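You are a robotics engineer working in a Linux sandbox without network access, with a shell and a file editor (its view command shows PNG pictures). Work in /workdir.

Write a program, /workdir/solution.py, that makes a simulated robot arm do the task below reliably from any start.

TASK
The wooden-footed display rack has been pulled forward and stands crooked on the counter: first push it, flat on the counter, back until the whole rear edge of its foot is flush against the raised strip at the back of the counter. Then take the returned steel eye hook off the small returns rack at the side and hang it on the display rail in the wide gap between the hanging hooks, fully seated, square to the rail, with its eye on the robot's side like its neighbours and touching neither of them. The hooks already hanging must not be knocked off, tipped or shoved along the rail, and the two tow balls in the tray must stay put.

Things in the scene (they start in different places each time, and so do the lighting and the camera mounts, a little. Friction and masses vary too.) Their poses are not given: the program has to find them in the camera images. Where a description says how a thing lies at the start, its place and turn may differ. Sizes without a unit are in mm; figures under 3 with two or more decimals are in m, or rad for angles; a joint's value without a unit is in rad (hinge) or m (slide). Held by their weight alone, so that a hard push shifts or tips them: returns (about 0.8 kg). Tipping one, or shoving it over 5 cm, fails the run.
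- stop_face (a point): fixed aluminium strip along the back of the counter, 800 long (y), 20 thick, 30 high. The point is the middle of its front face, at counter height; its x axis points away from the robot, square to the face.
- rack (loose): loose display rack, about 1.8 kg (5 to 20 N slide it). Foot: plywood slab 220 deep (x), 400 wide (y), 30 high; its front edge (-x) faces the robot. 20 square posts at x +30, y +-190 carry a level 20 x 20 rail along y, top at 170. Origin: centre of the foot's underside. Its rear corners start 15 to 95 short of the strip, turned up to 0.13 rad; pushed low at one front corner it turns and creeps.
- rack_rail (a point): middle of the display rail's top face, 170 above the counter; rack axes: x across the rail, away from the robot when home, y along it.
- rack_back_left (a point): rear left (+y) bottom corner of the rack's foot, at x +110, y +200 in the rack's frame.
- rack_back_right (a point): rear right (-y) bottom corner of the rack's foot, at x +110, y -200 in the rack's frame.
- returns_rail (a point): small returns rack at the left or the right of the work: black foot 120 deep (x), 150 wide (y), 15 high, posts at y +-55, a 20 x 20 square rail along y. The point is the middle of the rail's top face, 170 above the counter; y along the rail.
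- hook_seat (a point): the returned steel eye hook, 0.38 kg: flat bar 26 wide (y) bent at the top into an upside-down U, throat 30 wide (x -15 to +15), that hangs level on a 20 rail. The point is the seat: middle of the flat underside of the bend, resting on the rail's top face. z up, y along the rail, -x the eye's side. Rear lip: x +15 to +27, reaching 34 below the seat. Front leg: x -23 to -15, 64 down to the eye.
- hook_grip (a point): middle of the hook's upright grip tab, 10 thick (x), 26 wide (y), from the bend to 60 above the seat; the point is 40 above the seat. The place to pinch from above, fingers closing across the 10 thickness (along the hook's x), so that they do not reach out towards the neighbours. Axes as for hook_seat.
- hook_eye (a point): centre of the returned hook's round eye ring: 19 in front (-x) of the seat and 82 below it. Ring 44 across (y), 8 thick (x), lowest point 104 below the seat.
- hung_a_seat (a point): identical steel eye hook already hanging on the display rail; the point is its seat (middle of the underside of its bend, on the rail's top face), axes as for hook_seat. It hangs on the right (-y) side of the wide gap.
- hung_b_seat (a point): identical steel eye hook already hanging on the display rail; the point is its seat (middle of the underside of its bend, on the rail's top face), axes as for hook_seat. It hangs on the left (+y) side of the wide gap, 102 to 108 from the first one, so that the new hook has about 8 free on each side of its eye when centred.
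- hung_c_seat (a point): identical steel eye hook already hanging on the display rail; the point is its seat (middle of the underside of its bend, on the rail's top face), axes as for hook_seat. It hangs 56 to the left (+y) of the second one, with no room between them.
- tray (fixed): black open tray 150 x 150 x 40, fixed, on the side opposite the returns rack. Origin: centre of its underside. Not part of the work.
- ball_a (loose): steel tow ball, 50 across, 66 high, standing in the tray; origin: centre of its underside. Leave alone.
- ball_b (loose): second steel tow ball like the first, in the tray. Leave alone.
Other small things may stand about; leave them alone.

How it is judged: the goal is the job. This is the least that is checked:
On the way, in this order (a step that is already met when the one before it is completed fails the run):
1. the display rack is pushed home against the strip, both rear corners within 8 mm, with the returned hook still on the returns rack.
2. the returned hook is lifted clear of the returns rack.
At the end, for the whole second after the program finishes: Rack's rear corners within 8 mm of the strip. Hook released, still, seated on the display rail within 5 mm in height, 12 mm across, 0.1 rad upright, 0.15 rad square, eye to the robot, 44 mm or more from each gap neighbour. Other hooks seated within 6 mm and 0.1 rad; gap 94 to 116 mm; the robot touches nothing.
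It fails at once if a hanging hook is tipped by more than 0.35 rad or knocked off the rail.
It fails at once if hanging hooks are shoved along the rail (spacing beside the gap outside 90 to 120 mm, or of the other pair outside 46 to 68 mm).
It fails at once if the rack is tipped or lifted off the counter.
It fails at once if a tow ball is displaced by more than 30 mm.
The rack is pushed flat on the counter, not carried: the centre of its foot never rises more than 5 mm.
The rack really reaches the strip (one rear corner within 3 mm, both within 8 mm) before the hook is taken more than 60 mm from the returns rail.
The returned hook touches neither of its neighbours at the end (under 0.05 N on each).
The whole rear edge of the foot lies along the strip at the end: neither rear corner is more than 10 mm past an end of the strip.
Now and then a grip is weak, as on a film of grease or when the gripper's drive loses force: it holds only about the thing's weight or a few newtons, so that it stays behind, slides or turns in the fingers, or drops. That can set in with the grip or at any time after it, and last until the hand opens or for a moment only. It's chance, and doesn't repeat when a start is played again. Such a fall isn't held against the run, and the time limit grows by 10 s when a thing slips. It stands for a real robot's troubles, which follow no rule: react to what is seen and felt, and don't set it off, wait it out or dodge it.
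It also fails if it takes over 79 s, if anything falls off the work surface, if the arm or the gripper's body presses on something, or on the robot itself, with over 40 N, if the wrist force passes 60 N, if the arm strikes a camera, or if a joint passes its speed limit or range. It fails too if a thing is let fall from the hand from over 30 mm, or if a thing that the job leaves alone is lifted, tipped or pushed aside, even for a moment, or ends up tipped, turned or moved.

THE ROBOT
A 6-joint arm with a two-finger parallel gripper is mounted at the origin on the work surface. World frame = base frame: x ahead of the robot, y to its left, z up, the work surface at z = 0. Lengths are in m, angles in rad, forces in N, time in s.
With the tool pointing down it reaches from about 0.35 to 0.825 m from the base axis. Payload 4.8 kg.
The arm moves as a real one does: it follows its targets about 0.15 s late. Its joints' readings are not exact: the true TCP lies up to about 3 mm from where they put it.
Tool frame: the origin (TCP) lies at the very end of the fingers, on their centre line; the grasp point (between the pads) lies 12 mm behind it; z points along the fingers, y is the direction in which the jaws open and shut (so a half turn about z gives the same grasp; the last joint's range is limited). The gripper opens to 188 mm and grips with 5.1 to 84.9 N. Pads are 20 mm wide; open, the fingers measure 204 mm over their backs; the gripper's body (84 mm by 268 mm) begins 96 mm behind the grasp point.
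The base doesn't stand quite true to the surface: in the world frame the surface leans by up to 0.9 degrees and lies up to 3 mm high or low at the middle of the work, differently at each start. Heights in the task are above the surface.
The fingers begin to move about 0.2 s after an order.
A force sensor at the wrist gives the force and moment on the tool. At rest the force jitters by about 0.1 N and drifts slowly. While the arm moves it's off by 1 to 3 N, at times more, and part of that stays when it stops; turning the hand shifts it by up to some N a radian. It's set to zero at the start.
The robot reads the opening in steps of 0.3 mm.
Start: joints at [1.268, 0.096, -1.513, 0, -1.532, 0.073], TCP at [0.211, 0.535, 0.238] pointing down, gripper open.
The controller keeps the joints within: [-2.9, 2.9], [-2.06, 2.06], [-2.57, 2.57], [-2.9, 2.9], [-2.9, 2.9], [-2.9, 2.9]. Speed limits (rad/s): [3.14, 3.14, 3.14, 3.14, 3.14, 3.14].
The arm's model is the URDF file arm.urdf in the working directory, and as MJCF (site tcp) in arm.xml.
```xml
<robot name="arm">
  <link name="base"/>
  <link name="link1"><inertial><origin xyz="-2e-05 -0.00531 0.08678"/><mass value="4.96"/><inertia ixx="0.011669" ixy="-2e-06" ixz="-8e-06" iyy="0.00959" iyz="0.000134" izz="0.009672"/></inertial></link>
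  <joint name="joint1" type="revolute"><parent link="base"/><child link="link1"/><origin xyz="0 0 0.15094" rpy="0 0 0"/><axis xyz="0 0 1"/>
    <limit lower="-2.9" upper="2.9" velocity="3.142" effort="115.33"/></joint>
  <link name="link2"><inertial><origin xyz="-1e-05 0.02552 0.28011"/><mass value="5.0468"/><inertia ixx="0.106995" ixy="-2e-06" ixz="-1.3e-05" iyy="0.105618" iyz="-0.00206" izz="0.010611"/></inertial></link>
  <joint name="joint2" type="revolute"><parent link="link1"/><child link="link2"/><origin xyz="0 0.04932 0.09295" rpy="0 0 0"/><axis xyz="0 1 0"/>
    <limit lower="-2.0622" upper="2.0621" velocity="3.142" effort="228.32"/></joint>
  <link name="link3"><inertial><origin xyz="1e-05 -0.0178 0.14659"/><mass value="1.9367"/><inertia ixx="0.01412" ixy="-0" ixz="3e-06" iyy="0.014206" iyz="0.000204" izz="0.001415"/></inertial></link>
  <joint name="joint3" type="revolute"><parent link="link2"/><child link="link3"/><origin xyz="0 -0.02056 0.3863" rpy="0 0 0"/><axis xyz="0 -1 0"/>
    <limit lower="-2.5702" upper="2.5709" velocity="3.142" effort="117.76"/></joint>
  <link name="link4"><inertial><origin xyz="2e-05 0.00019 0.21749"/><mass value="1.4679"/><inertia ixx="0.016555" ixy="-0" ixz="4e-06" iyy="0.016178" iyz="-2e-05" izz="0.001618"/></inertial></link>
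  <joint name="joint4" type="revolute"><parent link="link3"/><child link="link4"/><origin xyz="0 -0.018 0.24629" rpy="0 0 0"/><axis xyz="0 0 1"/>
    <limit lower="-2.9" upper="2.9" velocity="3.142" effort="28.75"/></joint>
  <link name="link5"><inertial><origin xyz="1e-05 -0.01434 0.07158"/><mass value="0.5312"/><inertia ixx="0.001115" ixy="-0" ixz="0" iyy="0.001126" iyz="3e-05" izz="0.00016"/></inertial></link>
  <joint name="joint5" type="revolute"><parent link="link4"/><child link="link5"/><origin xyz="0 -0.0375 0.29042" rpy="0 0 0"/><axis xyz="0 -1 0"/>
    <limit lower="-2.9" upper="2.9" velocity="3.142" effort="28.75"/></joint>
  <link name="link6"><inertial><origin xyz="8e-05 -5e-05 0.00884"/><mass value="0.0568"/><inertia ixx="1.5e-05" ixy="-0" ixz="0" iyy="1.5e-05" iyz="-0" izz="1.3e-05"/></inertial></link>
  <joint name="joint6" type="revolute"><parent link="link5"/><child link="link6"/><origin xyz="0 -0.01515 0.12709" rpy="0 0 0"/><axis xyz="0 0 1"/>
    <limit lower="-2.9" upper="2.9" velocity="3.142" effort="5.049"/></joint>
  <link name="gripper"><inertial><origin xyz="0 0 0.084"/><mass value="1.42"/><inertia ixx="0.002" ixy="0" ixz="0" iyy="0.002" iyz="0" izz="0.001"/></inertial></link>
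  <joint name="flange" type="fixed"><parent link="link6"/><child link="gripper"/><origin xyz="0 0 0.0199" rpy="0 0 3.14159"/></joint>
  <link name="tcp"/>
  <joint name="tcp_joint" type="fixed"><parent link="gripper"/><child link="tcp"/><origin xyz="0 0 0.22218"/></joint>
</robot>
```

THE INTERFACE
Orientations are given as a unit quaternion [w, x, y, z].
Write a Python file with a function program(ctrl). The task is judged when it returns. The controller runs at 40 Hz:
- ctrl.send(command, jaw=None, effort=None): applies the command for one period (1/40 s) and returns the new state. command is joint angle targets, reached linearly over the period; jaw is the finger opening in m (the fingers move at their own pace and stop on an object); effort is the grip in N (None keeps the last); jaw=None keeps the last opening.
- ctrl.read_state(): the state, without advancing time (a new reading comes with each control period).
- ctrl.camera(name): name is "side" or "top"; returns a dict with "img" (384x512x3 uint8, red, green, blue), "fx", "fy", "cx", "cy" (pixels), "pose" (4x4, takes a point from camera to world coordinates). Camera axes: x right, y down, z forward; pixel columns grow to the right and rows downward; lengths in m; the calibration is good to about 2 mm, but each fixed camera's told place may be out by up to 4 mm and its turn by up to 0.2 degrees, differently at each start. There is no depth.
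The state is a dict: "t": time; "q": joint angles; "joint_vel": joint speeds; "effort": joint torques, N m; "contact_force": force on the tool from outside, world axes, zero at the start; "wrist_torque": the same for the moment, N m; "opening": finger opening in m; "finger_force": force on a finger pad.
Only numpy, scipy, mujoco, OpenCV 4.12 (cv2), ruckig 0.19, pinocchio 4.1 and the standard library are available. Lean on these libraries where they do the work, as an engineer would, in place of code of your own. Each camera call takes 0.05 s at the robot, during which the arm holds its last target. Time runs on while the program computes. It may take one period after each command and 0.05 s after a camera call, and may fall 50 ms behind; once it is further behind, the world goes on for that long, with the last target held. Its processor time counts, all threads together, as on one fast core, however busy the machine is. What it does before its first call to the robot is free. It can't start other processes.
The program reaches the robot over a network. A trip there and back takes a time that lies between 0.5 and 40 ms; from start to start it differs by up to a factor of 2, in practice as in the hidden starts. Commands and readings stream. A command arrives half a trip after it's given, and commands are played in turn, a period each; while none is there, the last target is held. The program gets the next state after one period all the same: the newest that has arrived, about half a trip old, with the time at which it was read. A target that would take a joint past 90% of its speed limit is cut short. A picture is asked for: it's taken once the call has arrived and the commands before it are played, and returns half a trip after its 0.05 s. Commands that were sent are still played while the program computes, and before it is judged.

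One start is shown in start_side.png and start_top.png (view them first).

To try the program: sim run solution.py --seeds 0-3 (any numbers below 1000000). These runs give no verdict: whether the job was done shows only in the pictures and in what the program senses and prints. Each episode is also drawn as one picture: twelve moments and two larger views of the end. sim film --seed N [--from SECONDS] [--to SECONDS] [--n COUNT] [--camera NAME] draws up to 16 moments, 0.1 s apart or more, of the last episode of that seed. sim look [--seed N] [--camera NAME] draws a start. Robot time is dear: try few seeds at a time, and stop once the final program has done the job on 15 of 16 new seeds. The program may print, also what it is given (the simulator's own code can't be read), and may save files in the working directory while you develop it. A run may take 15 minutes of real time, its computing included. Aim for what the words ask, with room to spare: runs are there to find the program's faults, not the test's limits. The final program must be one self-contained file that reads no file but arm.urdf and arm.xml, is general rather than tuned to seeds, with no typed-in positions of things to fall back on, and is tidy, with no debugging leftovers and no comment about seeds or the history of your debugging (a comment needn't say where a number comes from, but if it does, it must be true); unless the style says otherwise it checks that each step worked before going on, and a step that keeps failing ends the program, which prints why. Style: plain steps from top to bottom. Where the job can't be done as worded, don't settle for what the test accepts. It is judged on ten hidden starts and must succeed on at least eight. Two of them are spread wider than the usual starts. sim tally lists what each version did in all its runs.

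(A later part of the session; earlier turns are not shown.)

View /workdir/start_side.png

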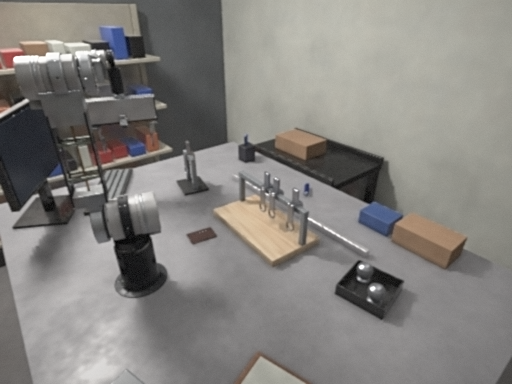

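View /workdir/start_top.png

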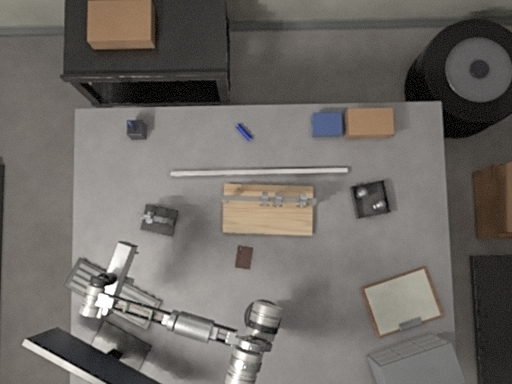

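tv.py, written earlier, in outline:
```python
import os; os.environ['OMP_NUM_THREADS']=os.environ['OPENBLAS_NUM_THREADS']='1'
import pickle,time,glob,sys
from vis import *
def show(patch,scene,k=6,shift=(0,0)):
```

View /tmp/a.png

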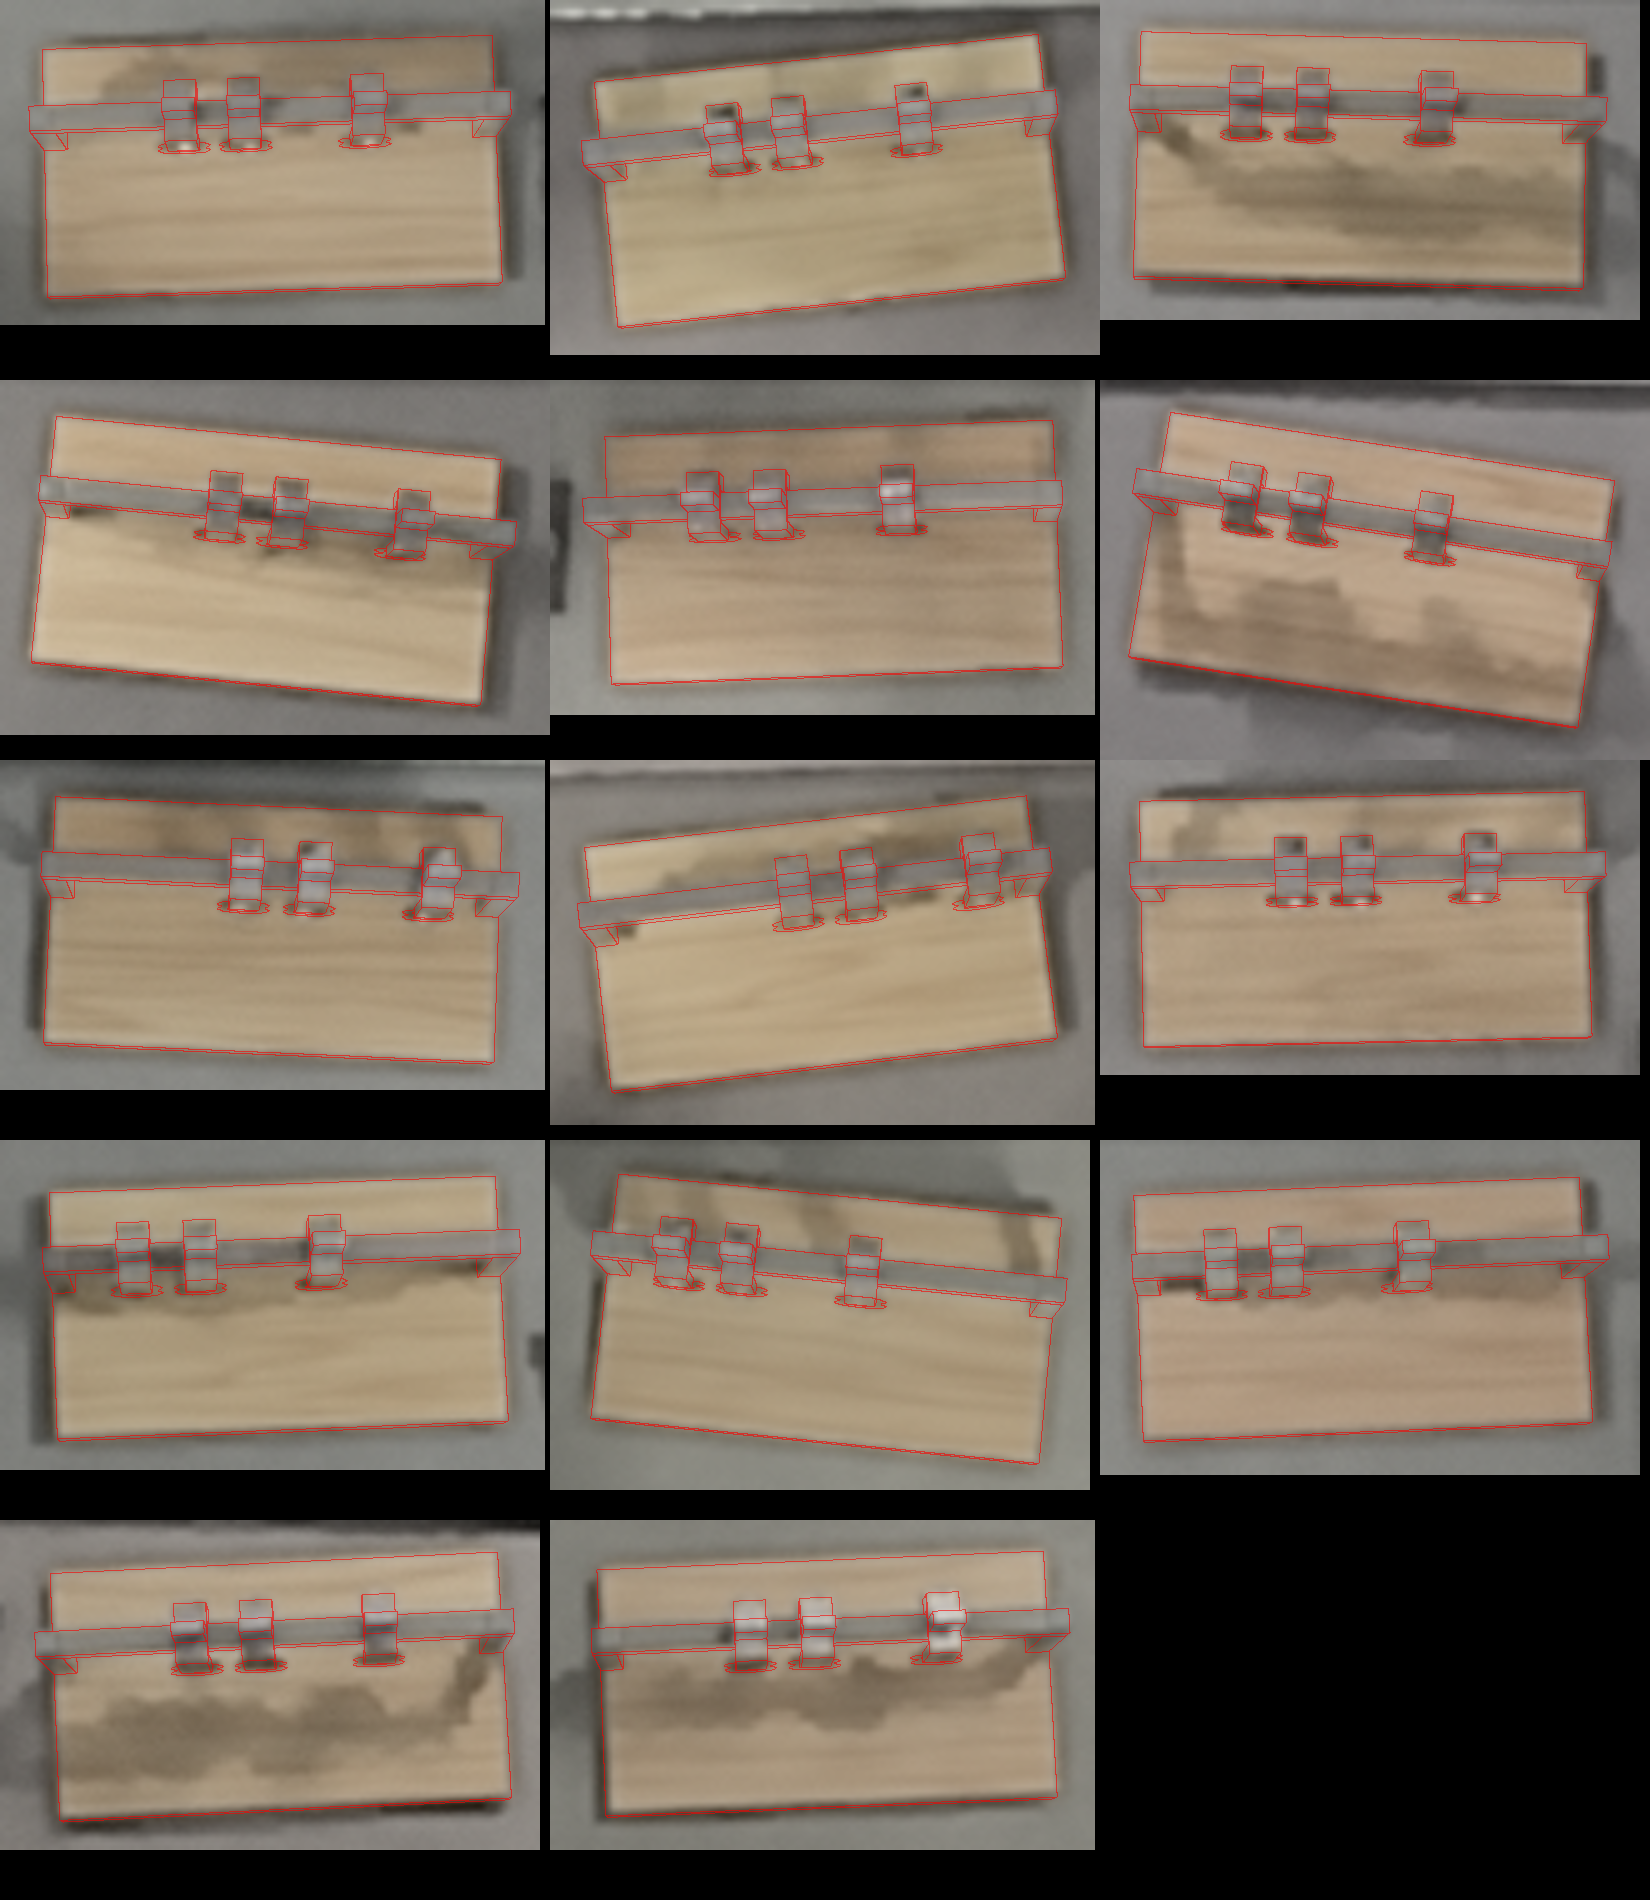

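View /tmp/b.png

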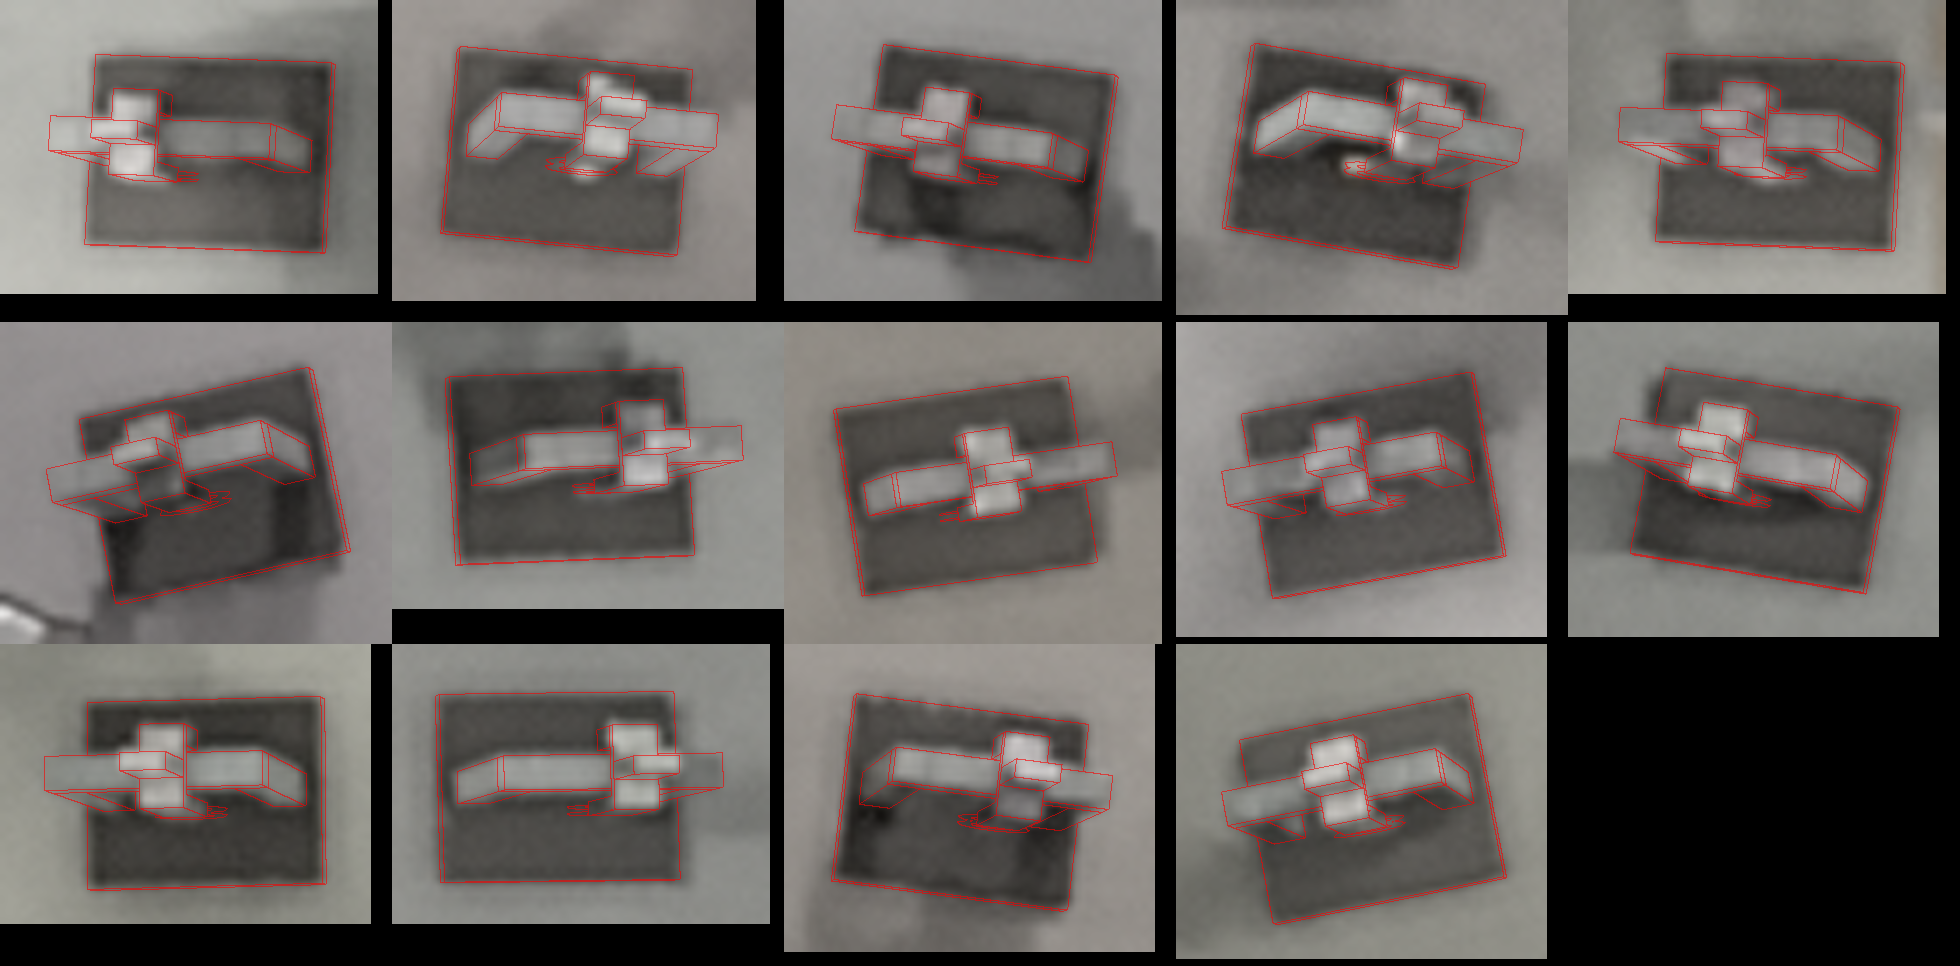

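```bash
cd /workdir; cat > arm.py <<'E'
import pinocchio as pin
from ruckig import InputParameter, Ruckig, Trajectory
DT = 1 / 40
LOG=[]
class Arm:
    def __init__(self, ctrl):
        self.ctrl = ctrl
        self.model = pin.buildModelFromUrdf("arm.urdf")
        self.data = self.model.createData()
        self.tcp = self.model.getFrameId("tcp")
        self.state = ctrl.read_state()
        self.q = np.array(self.state["q"])
        self.target = self.pose_of(self.q)
        self.tag=''
    def pose_of(self, q):
        pin.framesForwardKinematics(self.model, self.data, np.asarray(q))
        t = self.data.oMf[self.tcp]
        return np.r_[t.translation, np.arctan2(t.rotation[1, 1], t.rotation[0, 1])]
    def solve(self, pose):
        c, s = np.cos(pose[3]), np.sin(pose[3])
        turn = np.array([[-s, c, 0], [c, s, 0], [0, 0, -1]])
        q = self.q.copy()
        for _ in range(20):
            jac = pin.computeFrameJacobian(self.model, self.data, q, self.tcp, pin.LOCAL_WORLD_ALIGNED)
            now = pin.updateFramePlacement(self.model, self.data, self.tcp)
            error = np.r_[pose[:3] - now.translation, pin.log3(turn @ now.rotation.T)]
            if np.abs(error).max() < 1e-6:
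                return q
            q += np.linalg.solve(jac.T @ jac + 1e-6 * np.eye(6), jac.T @ error)
        raise Failure("out of reach")
    def step(self, pose=None, jaw=None, effort=None):
        if pose is not None:
            self.target = np.array(pose); self.q = self.solve(self.target)
        self.state = s = self.ctrl.send(self.q, jaw, effort)
        LOG.append(dict(s,tag=self.tag,target=self.target.copy(),pose=self.pose_of(s['q']),qc=self.q.copy()))
    def wait(self,t,**k):
        for _ in range(round(t/DT)): self.step(**k)
    def move(self, goal, speed=0.4, acc=1.0, until=None):
        plan = InputParameter(4)
        plan.current_position, plan.target_position = list(self.target), list(goal)
        plan.max_velocity = [speed]*3+[1.5]; plan.max_acceleration=[acc]*3+[4]; plan.max_jerk=[6*acc]*3+[25]
        path = Trajectory(4); Ruckig(4).calculate(plan, path)
        for t in np.arange(DT, path.duration + DT, DT):
            self.step(path.at_time(min(t, path.duration))[0])
            if until and until(): return True
        return False
E
cat > exp1.py <<'E'
import pickle
def program(ctrl):
    A=Arm(ctrl); print(A.target)
    d={n:[ctrl.camera(n) for _ in range(3)] for n in ('top','side')}
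    top=View(d['top'])
    s,r=spot_rack(top); g=np.r_[r,spot_hooks(top,r)]; p=refine(Patch(top,rack_scene(g)),rack_scene,g)
    st=spot_strip(top,r)[1]; st=refine(Patch(top,strip_scene(st)),strip_scene,st)
    print(p,st,ctrl.read_state()['t'])
    F=lambda: A.state['contact_force']
    try:
        rack=frame(*p[:3]); yaw=np.pi/2+st[2]
        if A.target[3]<0: yaw-=np.pi
        s0=at(rack,-0.155,0,0)
        A.tag='go'; A.move([*A.target[:2],0.3,A.target[3]]); A.move([*s0[:2],0.3,yaw]); A.move([*s0[:2],0.018,yaw]); A.tag='rest'; A.wait(1.0)
        f0=F().copy(); A.tag='push'
        A.move([st[0]-0.23-0.015,s0[1],0.018,yaw],0.04,0.2,lambda:f0[0]-F()[0]>28)
        A.tag='push2'
        A.move([st[0]-0.23+0.02,s0[1],0.018,yaw],0.01,0.2,lambda:f0[0]-F()[0]>25)
        A.tag='hold'; A.wait(1.0); print('push end',A.target,A.pose_of(A.state['q']),F()-f0)
        A.tag='back'; A.move(A.target-[0.03,0,0,0]); A.wait(0.5); A.move([0.36,s0[1],0.28,yaw]); A.wait(.5,jaw=0.0)
        d2={n:[ctrl.camera(n) for _ in range(3)] for n in ('top','side')}; top=View(d2['top'])
        s,r=spot_rack(top); g=np.r_[r,spot_hooks(top,r)]; p=refine(Patch(top,rack_scene(g)),rack_scene,g); print(p)
        rack=frame(*p[:3]); A.wait(0.5)
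        a=at(rack,-0.08,0,0); A.tag='go'; A.move([*a[:2],0.28,yaw]);A.move([*a[:2],0.05,yaw]); A.tag='rest'; A.wait(.6); f0=F().copy(); A.tag='tz'
        A.move([*a[:2],0.015,yaw],0.015,0.2,lambda:F()[2]-f0[2]>3); A.tag='hold'; A.wait(.6); print('z',A.pose_of(A.state['q']),F()-f0)
        A.tag='go'; A.move([*a[:2],0.08,yaw])
        c=[spot_returns(top,r,k) for k in (1,-1)]; k=1 if c[0][0]>c[1][0] else -1
        a=at(rack,-0.09,k*0.235,0); A.move([*at(rack,-0.15,0,0)[:2],0.06,yaw-np.pi/2]); A.move([*at(rack,-0.15,k*.235,0)[:2],0.06,yaw-np.pi/2]);A.move([*a[:2],0.02,yaw-np.pi/2]); A.tag='rest'; A.wait(.6); f0=F().copy(); A.tag='ty'
        a=at(rack,-0.09,k*0.19,0); A.move([*a[:2],0.02,yaw-np.pi/2],0.01,0.2,lambda:k*(F()[1]-f0[1])>3); A.tag='hold'; A.wait(.6); print('y',k,np.linalg.inv(rack)@np.r_[A.pose_of(A.state['q'])[:3],1],F()-f0)
        d3={n:[ctrl.camera(n) for _ in range(1)] for n in ('top','side')}
    finally:
        pickle.dump((LOG,d,d2,d3),open('data/e1_%d.pkl'%(st[0]*1e4),'wb'))
E
cat vis.py arm.py exp1.py > run1.py; python - <<'E'
exec(open('run1.py').read())
class C:
    def read_state(s): return {'q':[1.268, 0.096, -1.513, 0, -1.532, 0.073]}
A=Arm(C()); print(A.target)
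for p in ([.4,.3,.2,A.target[3]],[.4,0,.2,A.target[3]],[.4,0,.2,np.pi/2*np.sign(A.target[3])]):
    for t in np.linspace(0,1,30): A.q=A.solve(A.target+(p-A.target)*t)
    A.target=np.array(p); print(p,A.q)
E
```

```text
[ 0.21101591  0.53498029  0.23874206 -0.37579366]
[0.4, 0.3, 0.2, np.float64(-0.37579366043086493)] [ 7.27379428e-01 -9.11667472e-02 -1.77289415e+00 -8.52375205e-11
 -1.45986525e+00 -4.67620585e-01]
[0.4, 0, 0.2, np.float64(-0.37579366043086493)] [ 1.04917362e-01 -3.64544743e-01 -2.00178479e+00 -1.78004782e-10
 -1.50435261e+00 -1.09008265e+00]
[0.4, 0, 0.2, np.float64(-1.5707963267948966)] [ 1.04917078e-01 -3.64544729e-01 -2.00178472e+00  4.10622279e-08
 -1.50435266e+00  1.04919688e-01]
```

```bash
cd /workdir; sim run run1.py --seeds 0-1; ls pics data
```

```text
seed 0: ran (28.62 s, 0.38 s of it while the program computed)
  peaks (forces smoothed over 0.04 s; joint_speed as a share of its limit): {'wrist_N': 36.88, 'joint_speed': 0.49}
  printed:
    [ 0.20986171  0.53653506  0.23812543 -0.37639219]
    [ 0.52750952 -0.00547988  0.02486439 -0.08144509  0.02129388  0.07434377] [ 0.7051756  -0.03766139 -0.00430782] 0.6167
    push end [ 0.48076273 -0.00933346  0.018      -1.57510415] [ 0.47066251 -0.0063336   0.01754873 -1.58243886] [-26.3455717    3.77577276  25.72175315]
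    [ 0.59246196 -0.00567021  0.00619344 -0.08105495  0.01966035  0.07567743]
    z [ 0.51243943 -0.00616905  0.03086521 -1.57491265] [-0.17868906  1.14039245 12.4770908 ]
    y 1 [-0.08982805  0.21948853  0.02011614  1.        ] [ 1.02522879  6.60107684 -1.90816173]
seed 1: ran (26.97 s, 0.42 s of it while the program computed)
  peaks (forces smoothed over 0.04 s; joint_speed as a share of its limit): {'wrist_N': 37.5, 'joint_speed': 0.5}
  printed:
    [ 0.20777099  0.53707618  0.23811164 -0.37293456]
    [ 0.52294843  0.10096517  0.0876545  -0.07955463  0.02452498  0.07944143] [0.67464093 0.11922878 0.00353006] 0.65
    push end [ 0.45772805  0.08739612  0.018      -1.56726627] [ 0.44636733  0.09241301  0.01688572 -1.56993908] [-27.77428101   5.22020247  24.21265795]
    [ 0.56239727  0.09806317  0.0176481  -0.08044438  0.02460659  0.07977689]
    z [ 0.48236923  0.09685504  0.02850585 -1.56693722] [-4.10429148 -0.77543286 13.92527704]
    y -1 [-0.08945933 -0.23694103  0.02056522  1.        ] [ 0.04543776 -3.70974365  0.37558351]
seed 0 drawn, picture: /workdir/pics/film_18_0.png
seed 1 drawn, picture: /workdir/pics/film_18_1.png
2 run
data:
e1_6746.pkl
e1_7051.pkl
s0.pkl
s1.pkl
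s10.pkl
s11.pkl
s12.pkl
s13.pkl
s14.pkl
s2.pkl
s4.pkl
s5.pkl
s6.pkl
s7.pkl
s8.pkl
s9.pkl

pics:
film_18_0.png
film_18_1.png
look_1.png
```

View /workdir/pics/film_18_0.png

```bash
cd /workdir; cat > plot.py <<'E'
import cv2,numpy as np,pickle,sys
def plot(L,rows,fn,t0=0,t1=99,W=1800,H=230):
    L=[l for l in L if t0<=l['t']<=t1]; t=np.array([l['t'] for l in L]); out=[]
    X=lambda t_:(60+(t_-t[0])/(t[-1]-t[0])*(W-70))
    for name,f,lim in rows:
        v=np.array([np.atleast_1d(f(l)) for l in L]); im=np.full((H,W,3),255,np.uint8)
        lo,hi=lim or (v.min(),v.max()+1e-9); Y=lambda y:H-10-(np.clip(y,lo,hi)-lo)/(hi-lo)*(H-25)
        for y in np.linspace(lo,hi,9): cv2.line(im,(60,int(Y(y))),(W,int(Y(y))),(225,)*3); cv2.putText(im,'%.3g'%y,(2,int(Y(y))+4),0,.4,(0,0,0))
        for s in range(int(t[0])+1,int(t[-1])+1): cv2.line(im,(int(X(s)),0),(int(X(s)),H),(235,)*3); cv2.putText(im,str(s),(int(X(s)),H-1),0,.35,(0,0,0))
        for a,b in zip(L,L[1:]):
            if a.get('tag')!=b.get('tag'): cv2.putText(im,'|'+b['tag'],(int(X(b['t'])),24),0,.4,(120,0,120))
        for k in range(v.shape[1]): cv2.polylines(im,[np.c_[X(t),Y(v[:,k])].astype(np.int32)],False,[(0,0,220),(0,160,0),(220,0,0),(0,0,0)][k],1,cv2.LINE_AA)
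        cv2.putText(im,name,(70,11),0,.45,(0,0,0)); out.append(im)
    cv2.imwrite(fn,np.vstack(out))
ROWS=[('F',lambda l:l['contact_force'],(-40,40)),('F',lambda l:l['contact_force'],(-6,6)),('T',lambda l:l['wrist_torque'],(-1,1)),('err mm',lambda l:1000*(l['pose']-l['target']),(-12,12)),('pos',lambda l:l['pose'][:3],None),('open',lambda l:[l['opening']*1000,l['finger_force']],None)]
if __name__=='__main__':
    L=pickle.load(open(sys.argv[1],'rb'))[0]; plot(L,ROWS,sys.argv[2],*map(float,sys.argv[3:]))
E
python plot.py data/e1_7051.pkl /tmp/a.png; python plot.py data/e1_6746.pkl /tmp/b.png
```

View /tmp/a.png

View /tmp/b.png

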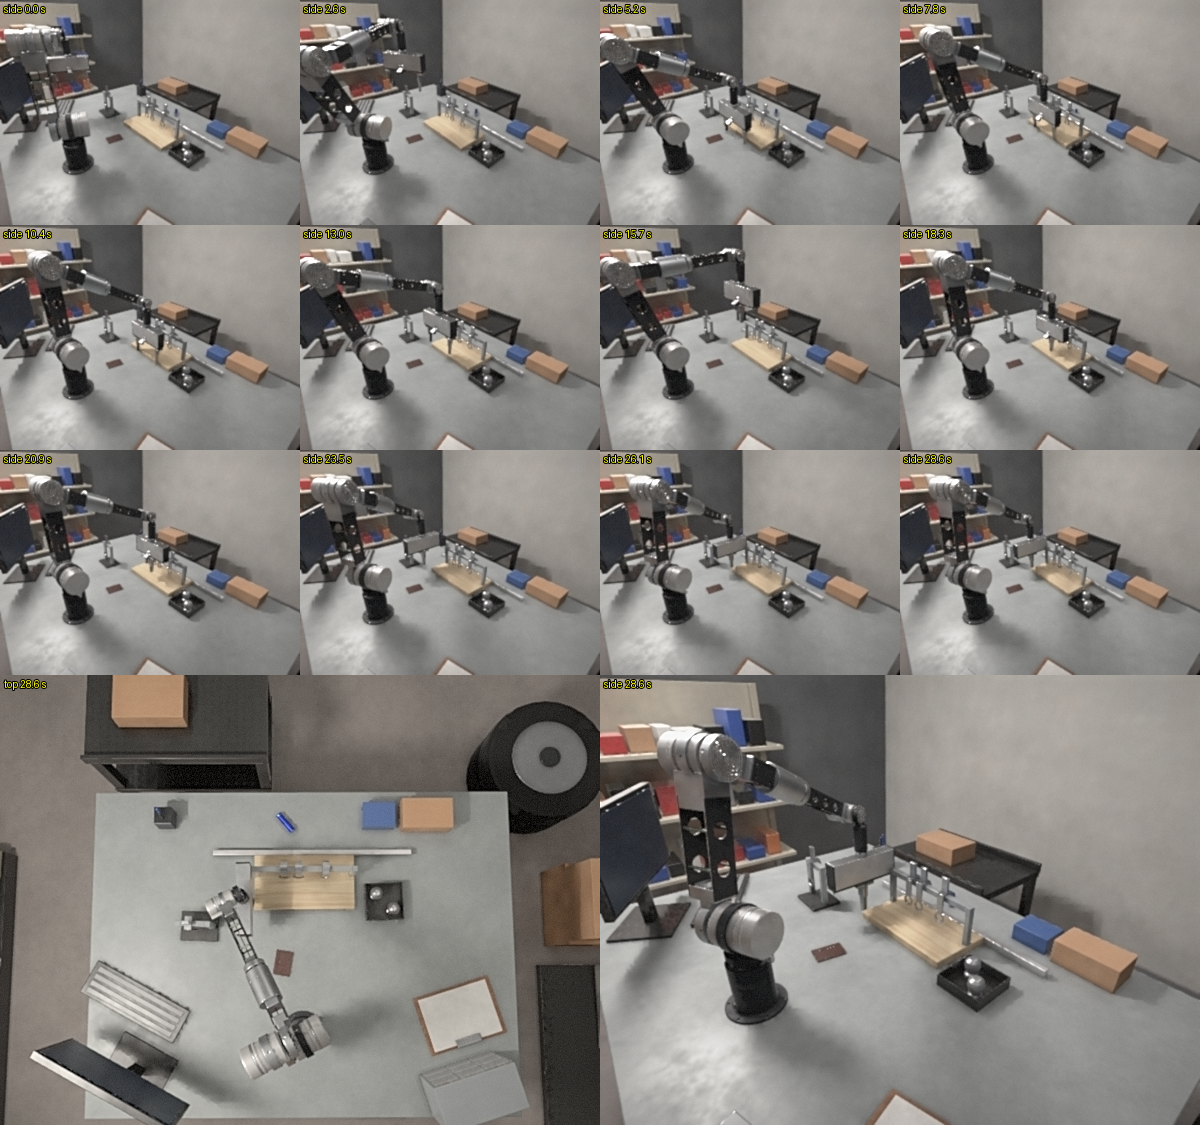

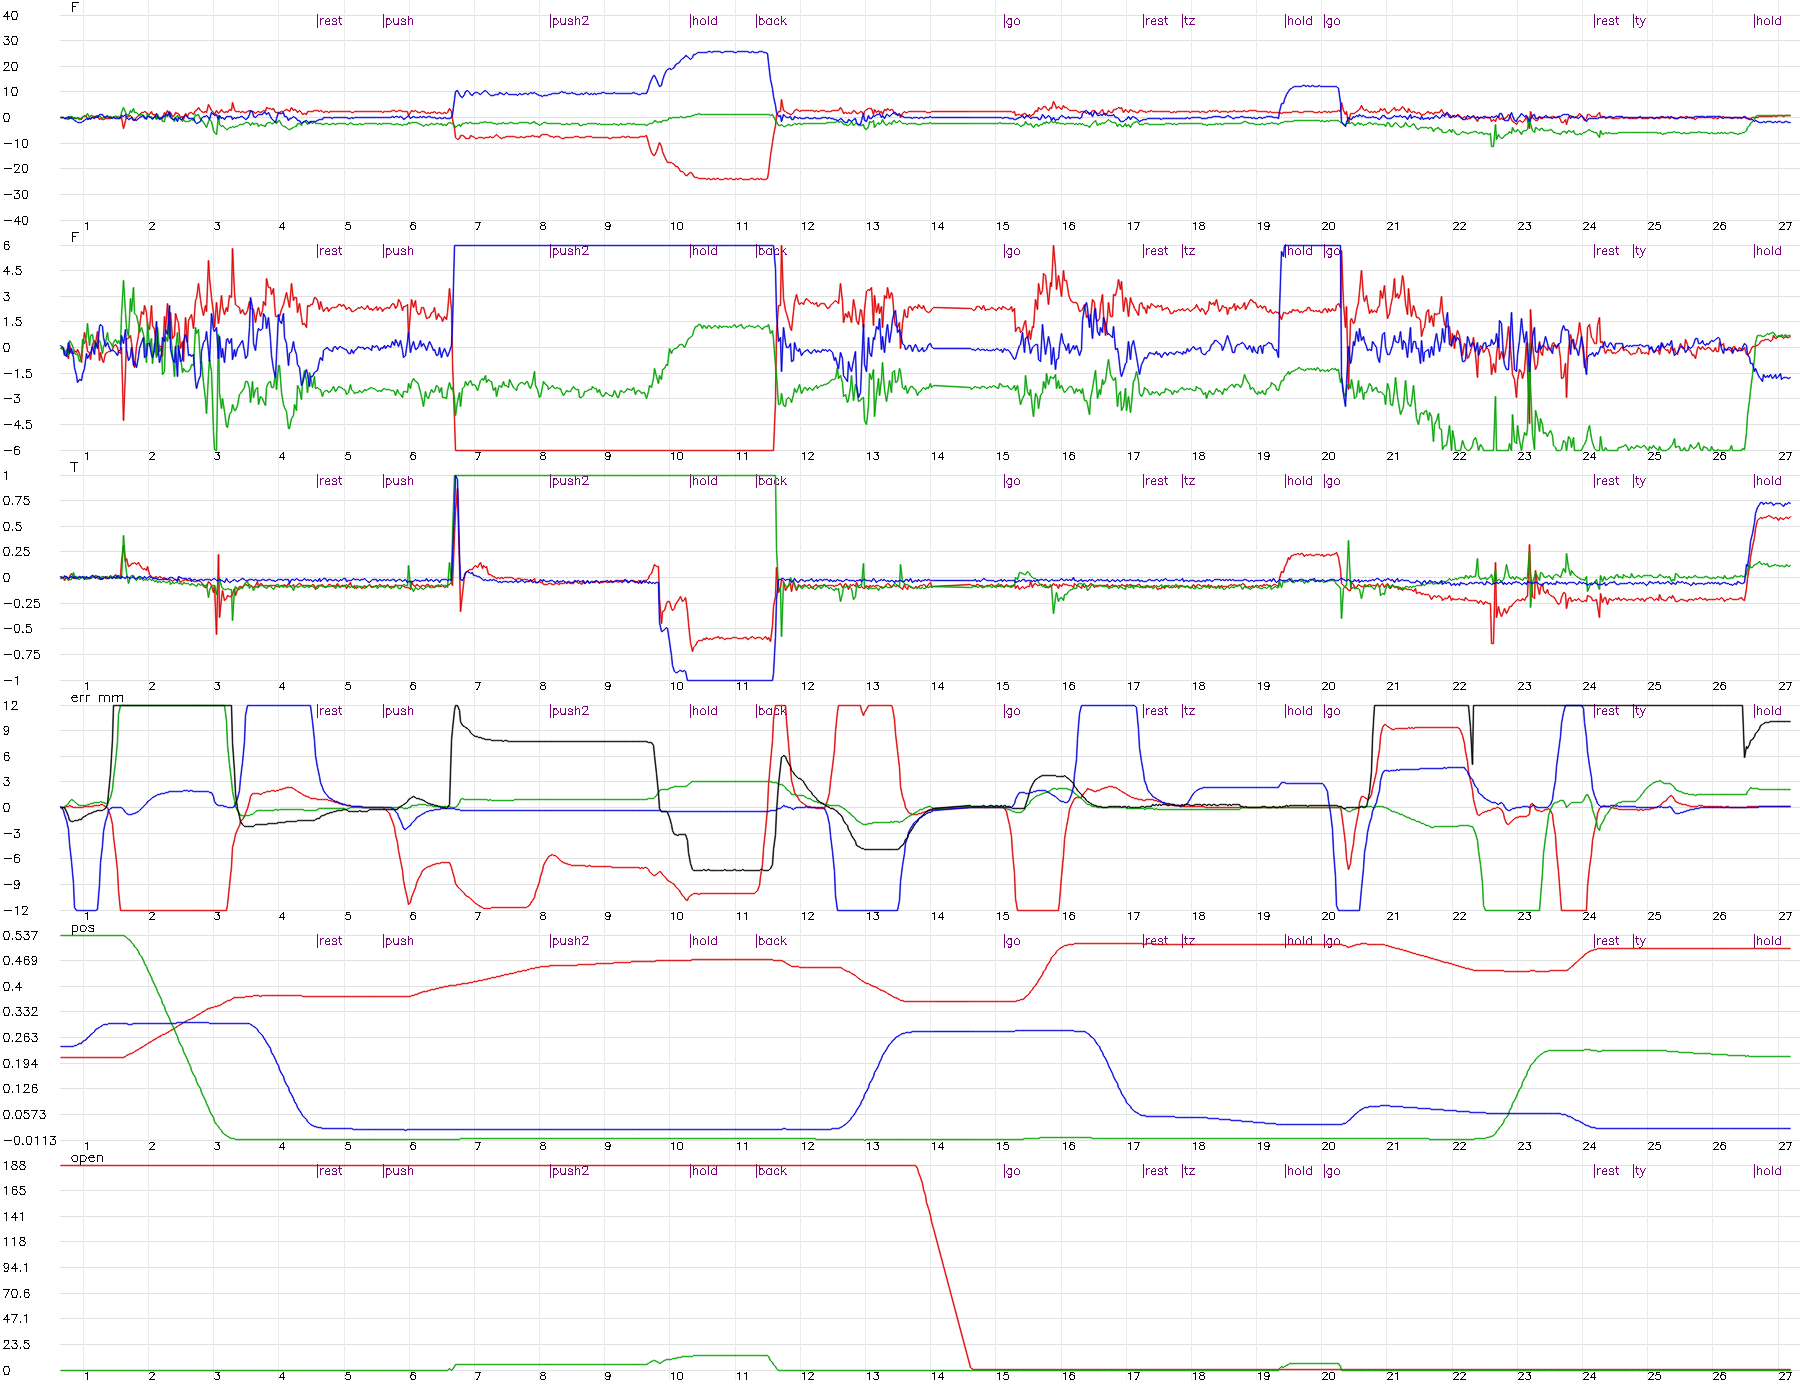

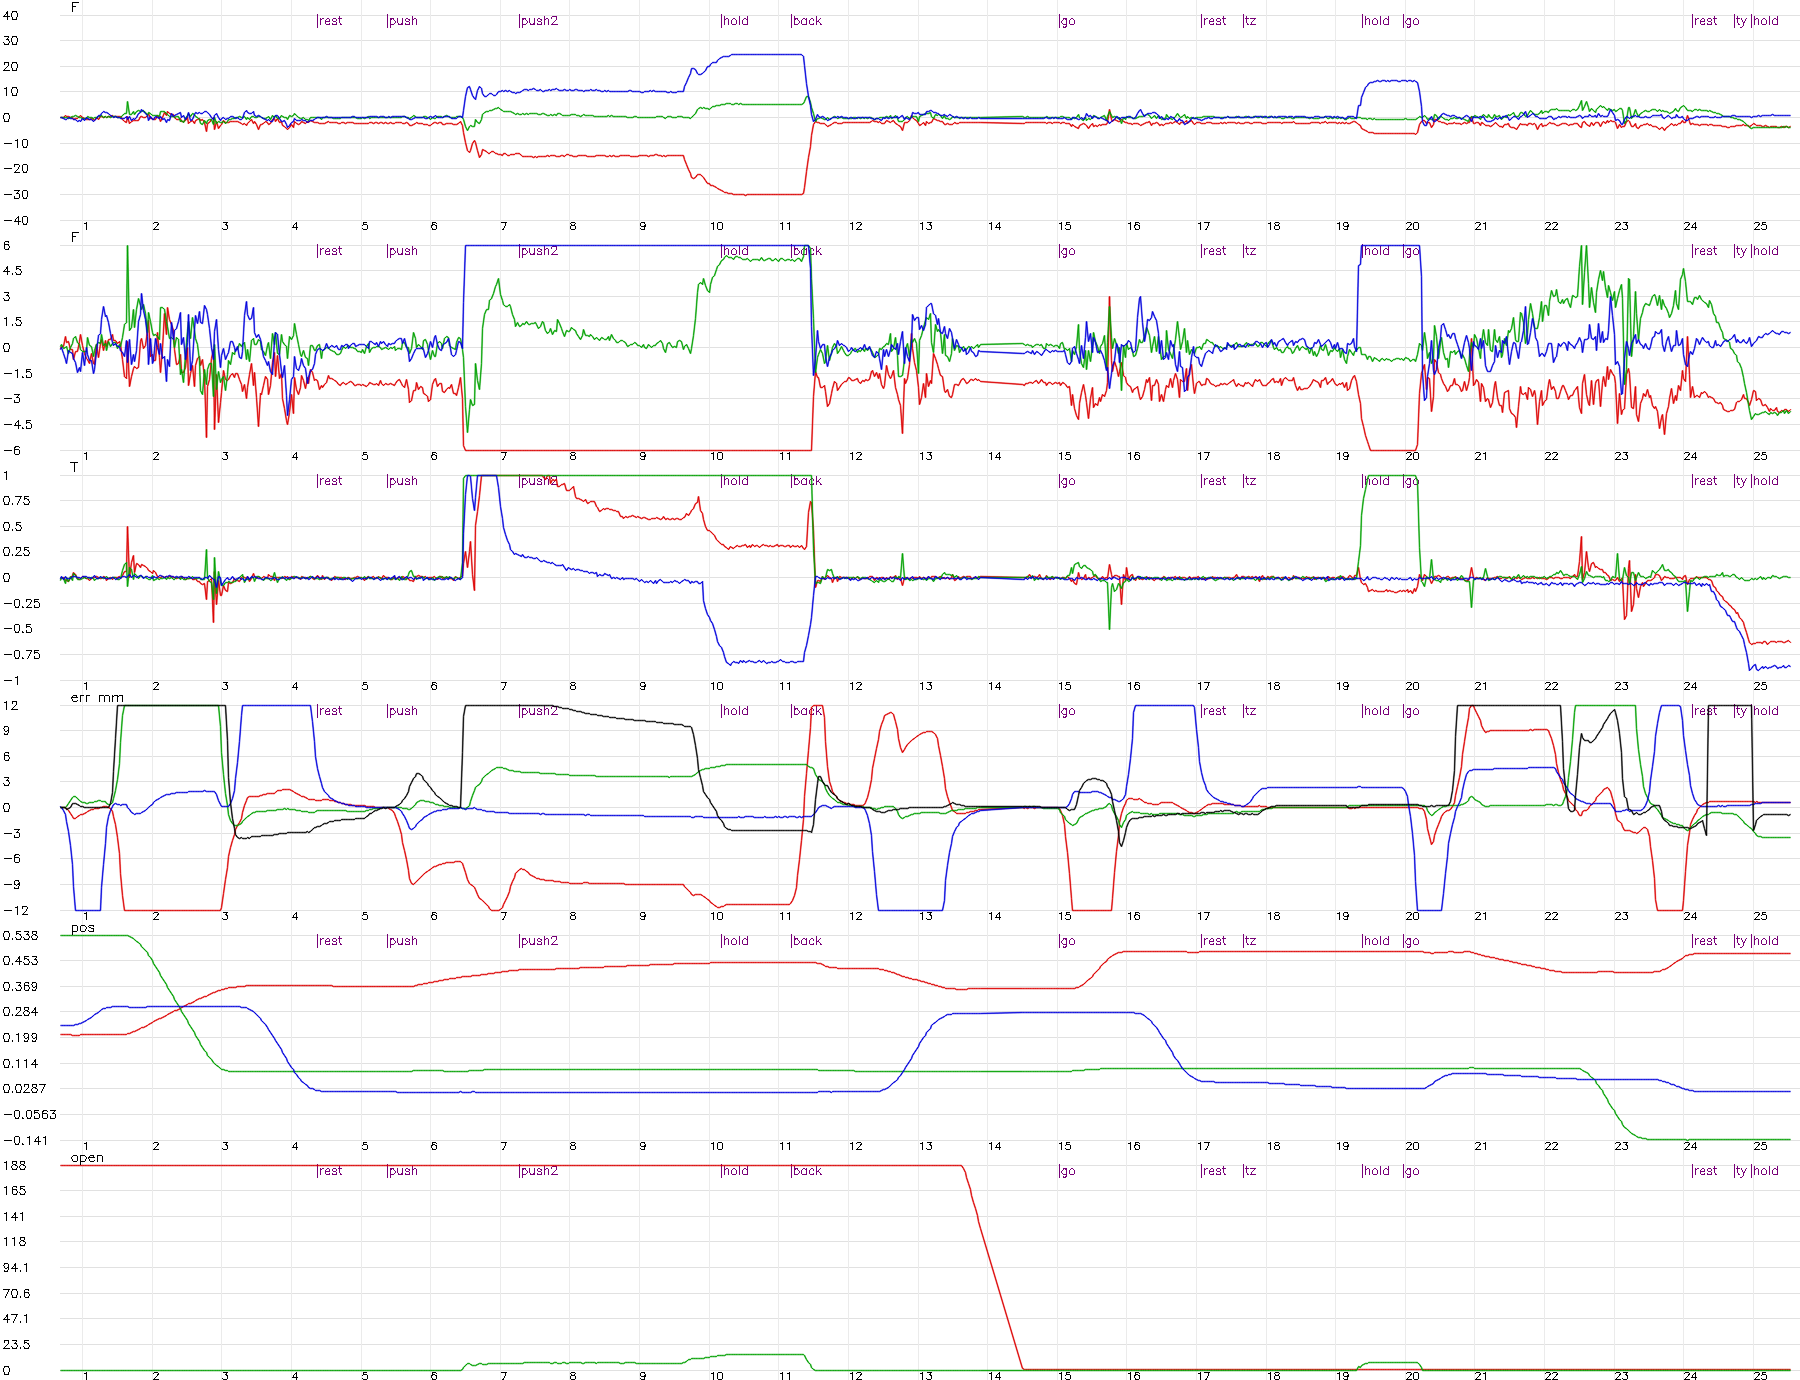

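```bash
cd /workdir; cat > t2.py <<'E'
from tv import *
ims=[]
for f in ('7051','6746'):
    L,d,d2,d3=pickle.load(open(f'data/e1_{f}.pkl','rb'))
    t0=View(d['top']); r=spot_rack(t0)[1]; st=spot_strip(t0,r)[1]; st=refine(Patch(t0,strip_scene(st)),strip_scene,st)
    top=View(d2['top']); s,r=spot_rack(top); g=np.r_[r,spot_hooks(top,r)]
    sc=lambda p: strip_scene(st)+rack_scene(p)
    P=Patch(top,sc(g)); p=refine(P,sc,g); print(st,p)
    ims+=[show(P,sc(p),8),show(P,[],8)]
cv2.imwrite('/tmp/a.png',tile([i[:,300:-200] for i in ims],2))
E
python t2.py
```

View /tmp/a.png

```text
[ 0.7052 -0.0377 -0.0043] [ 0.5938 -0.0055  0.0069 -0.0812  0.0198  0.0755]
[0.6746 0.1192 0.0035] [ 0.5631  0.0978  0.0169 -0.0802  0.0252  0.0803]
```

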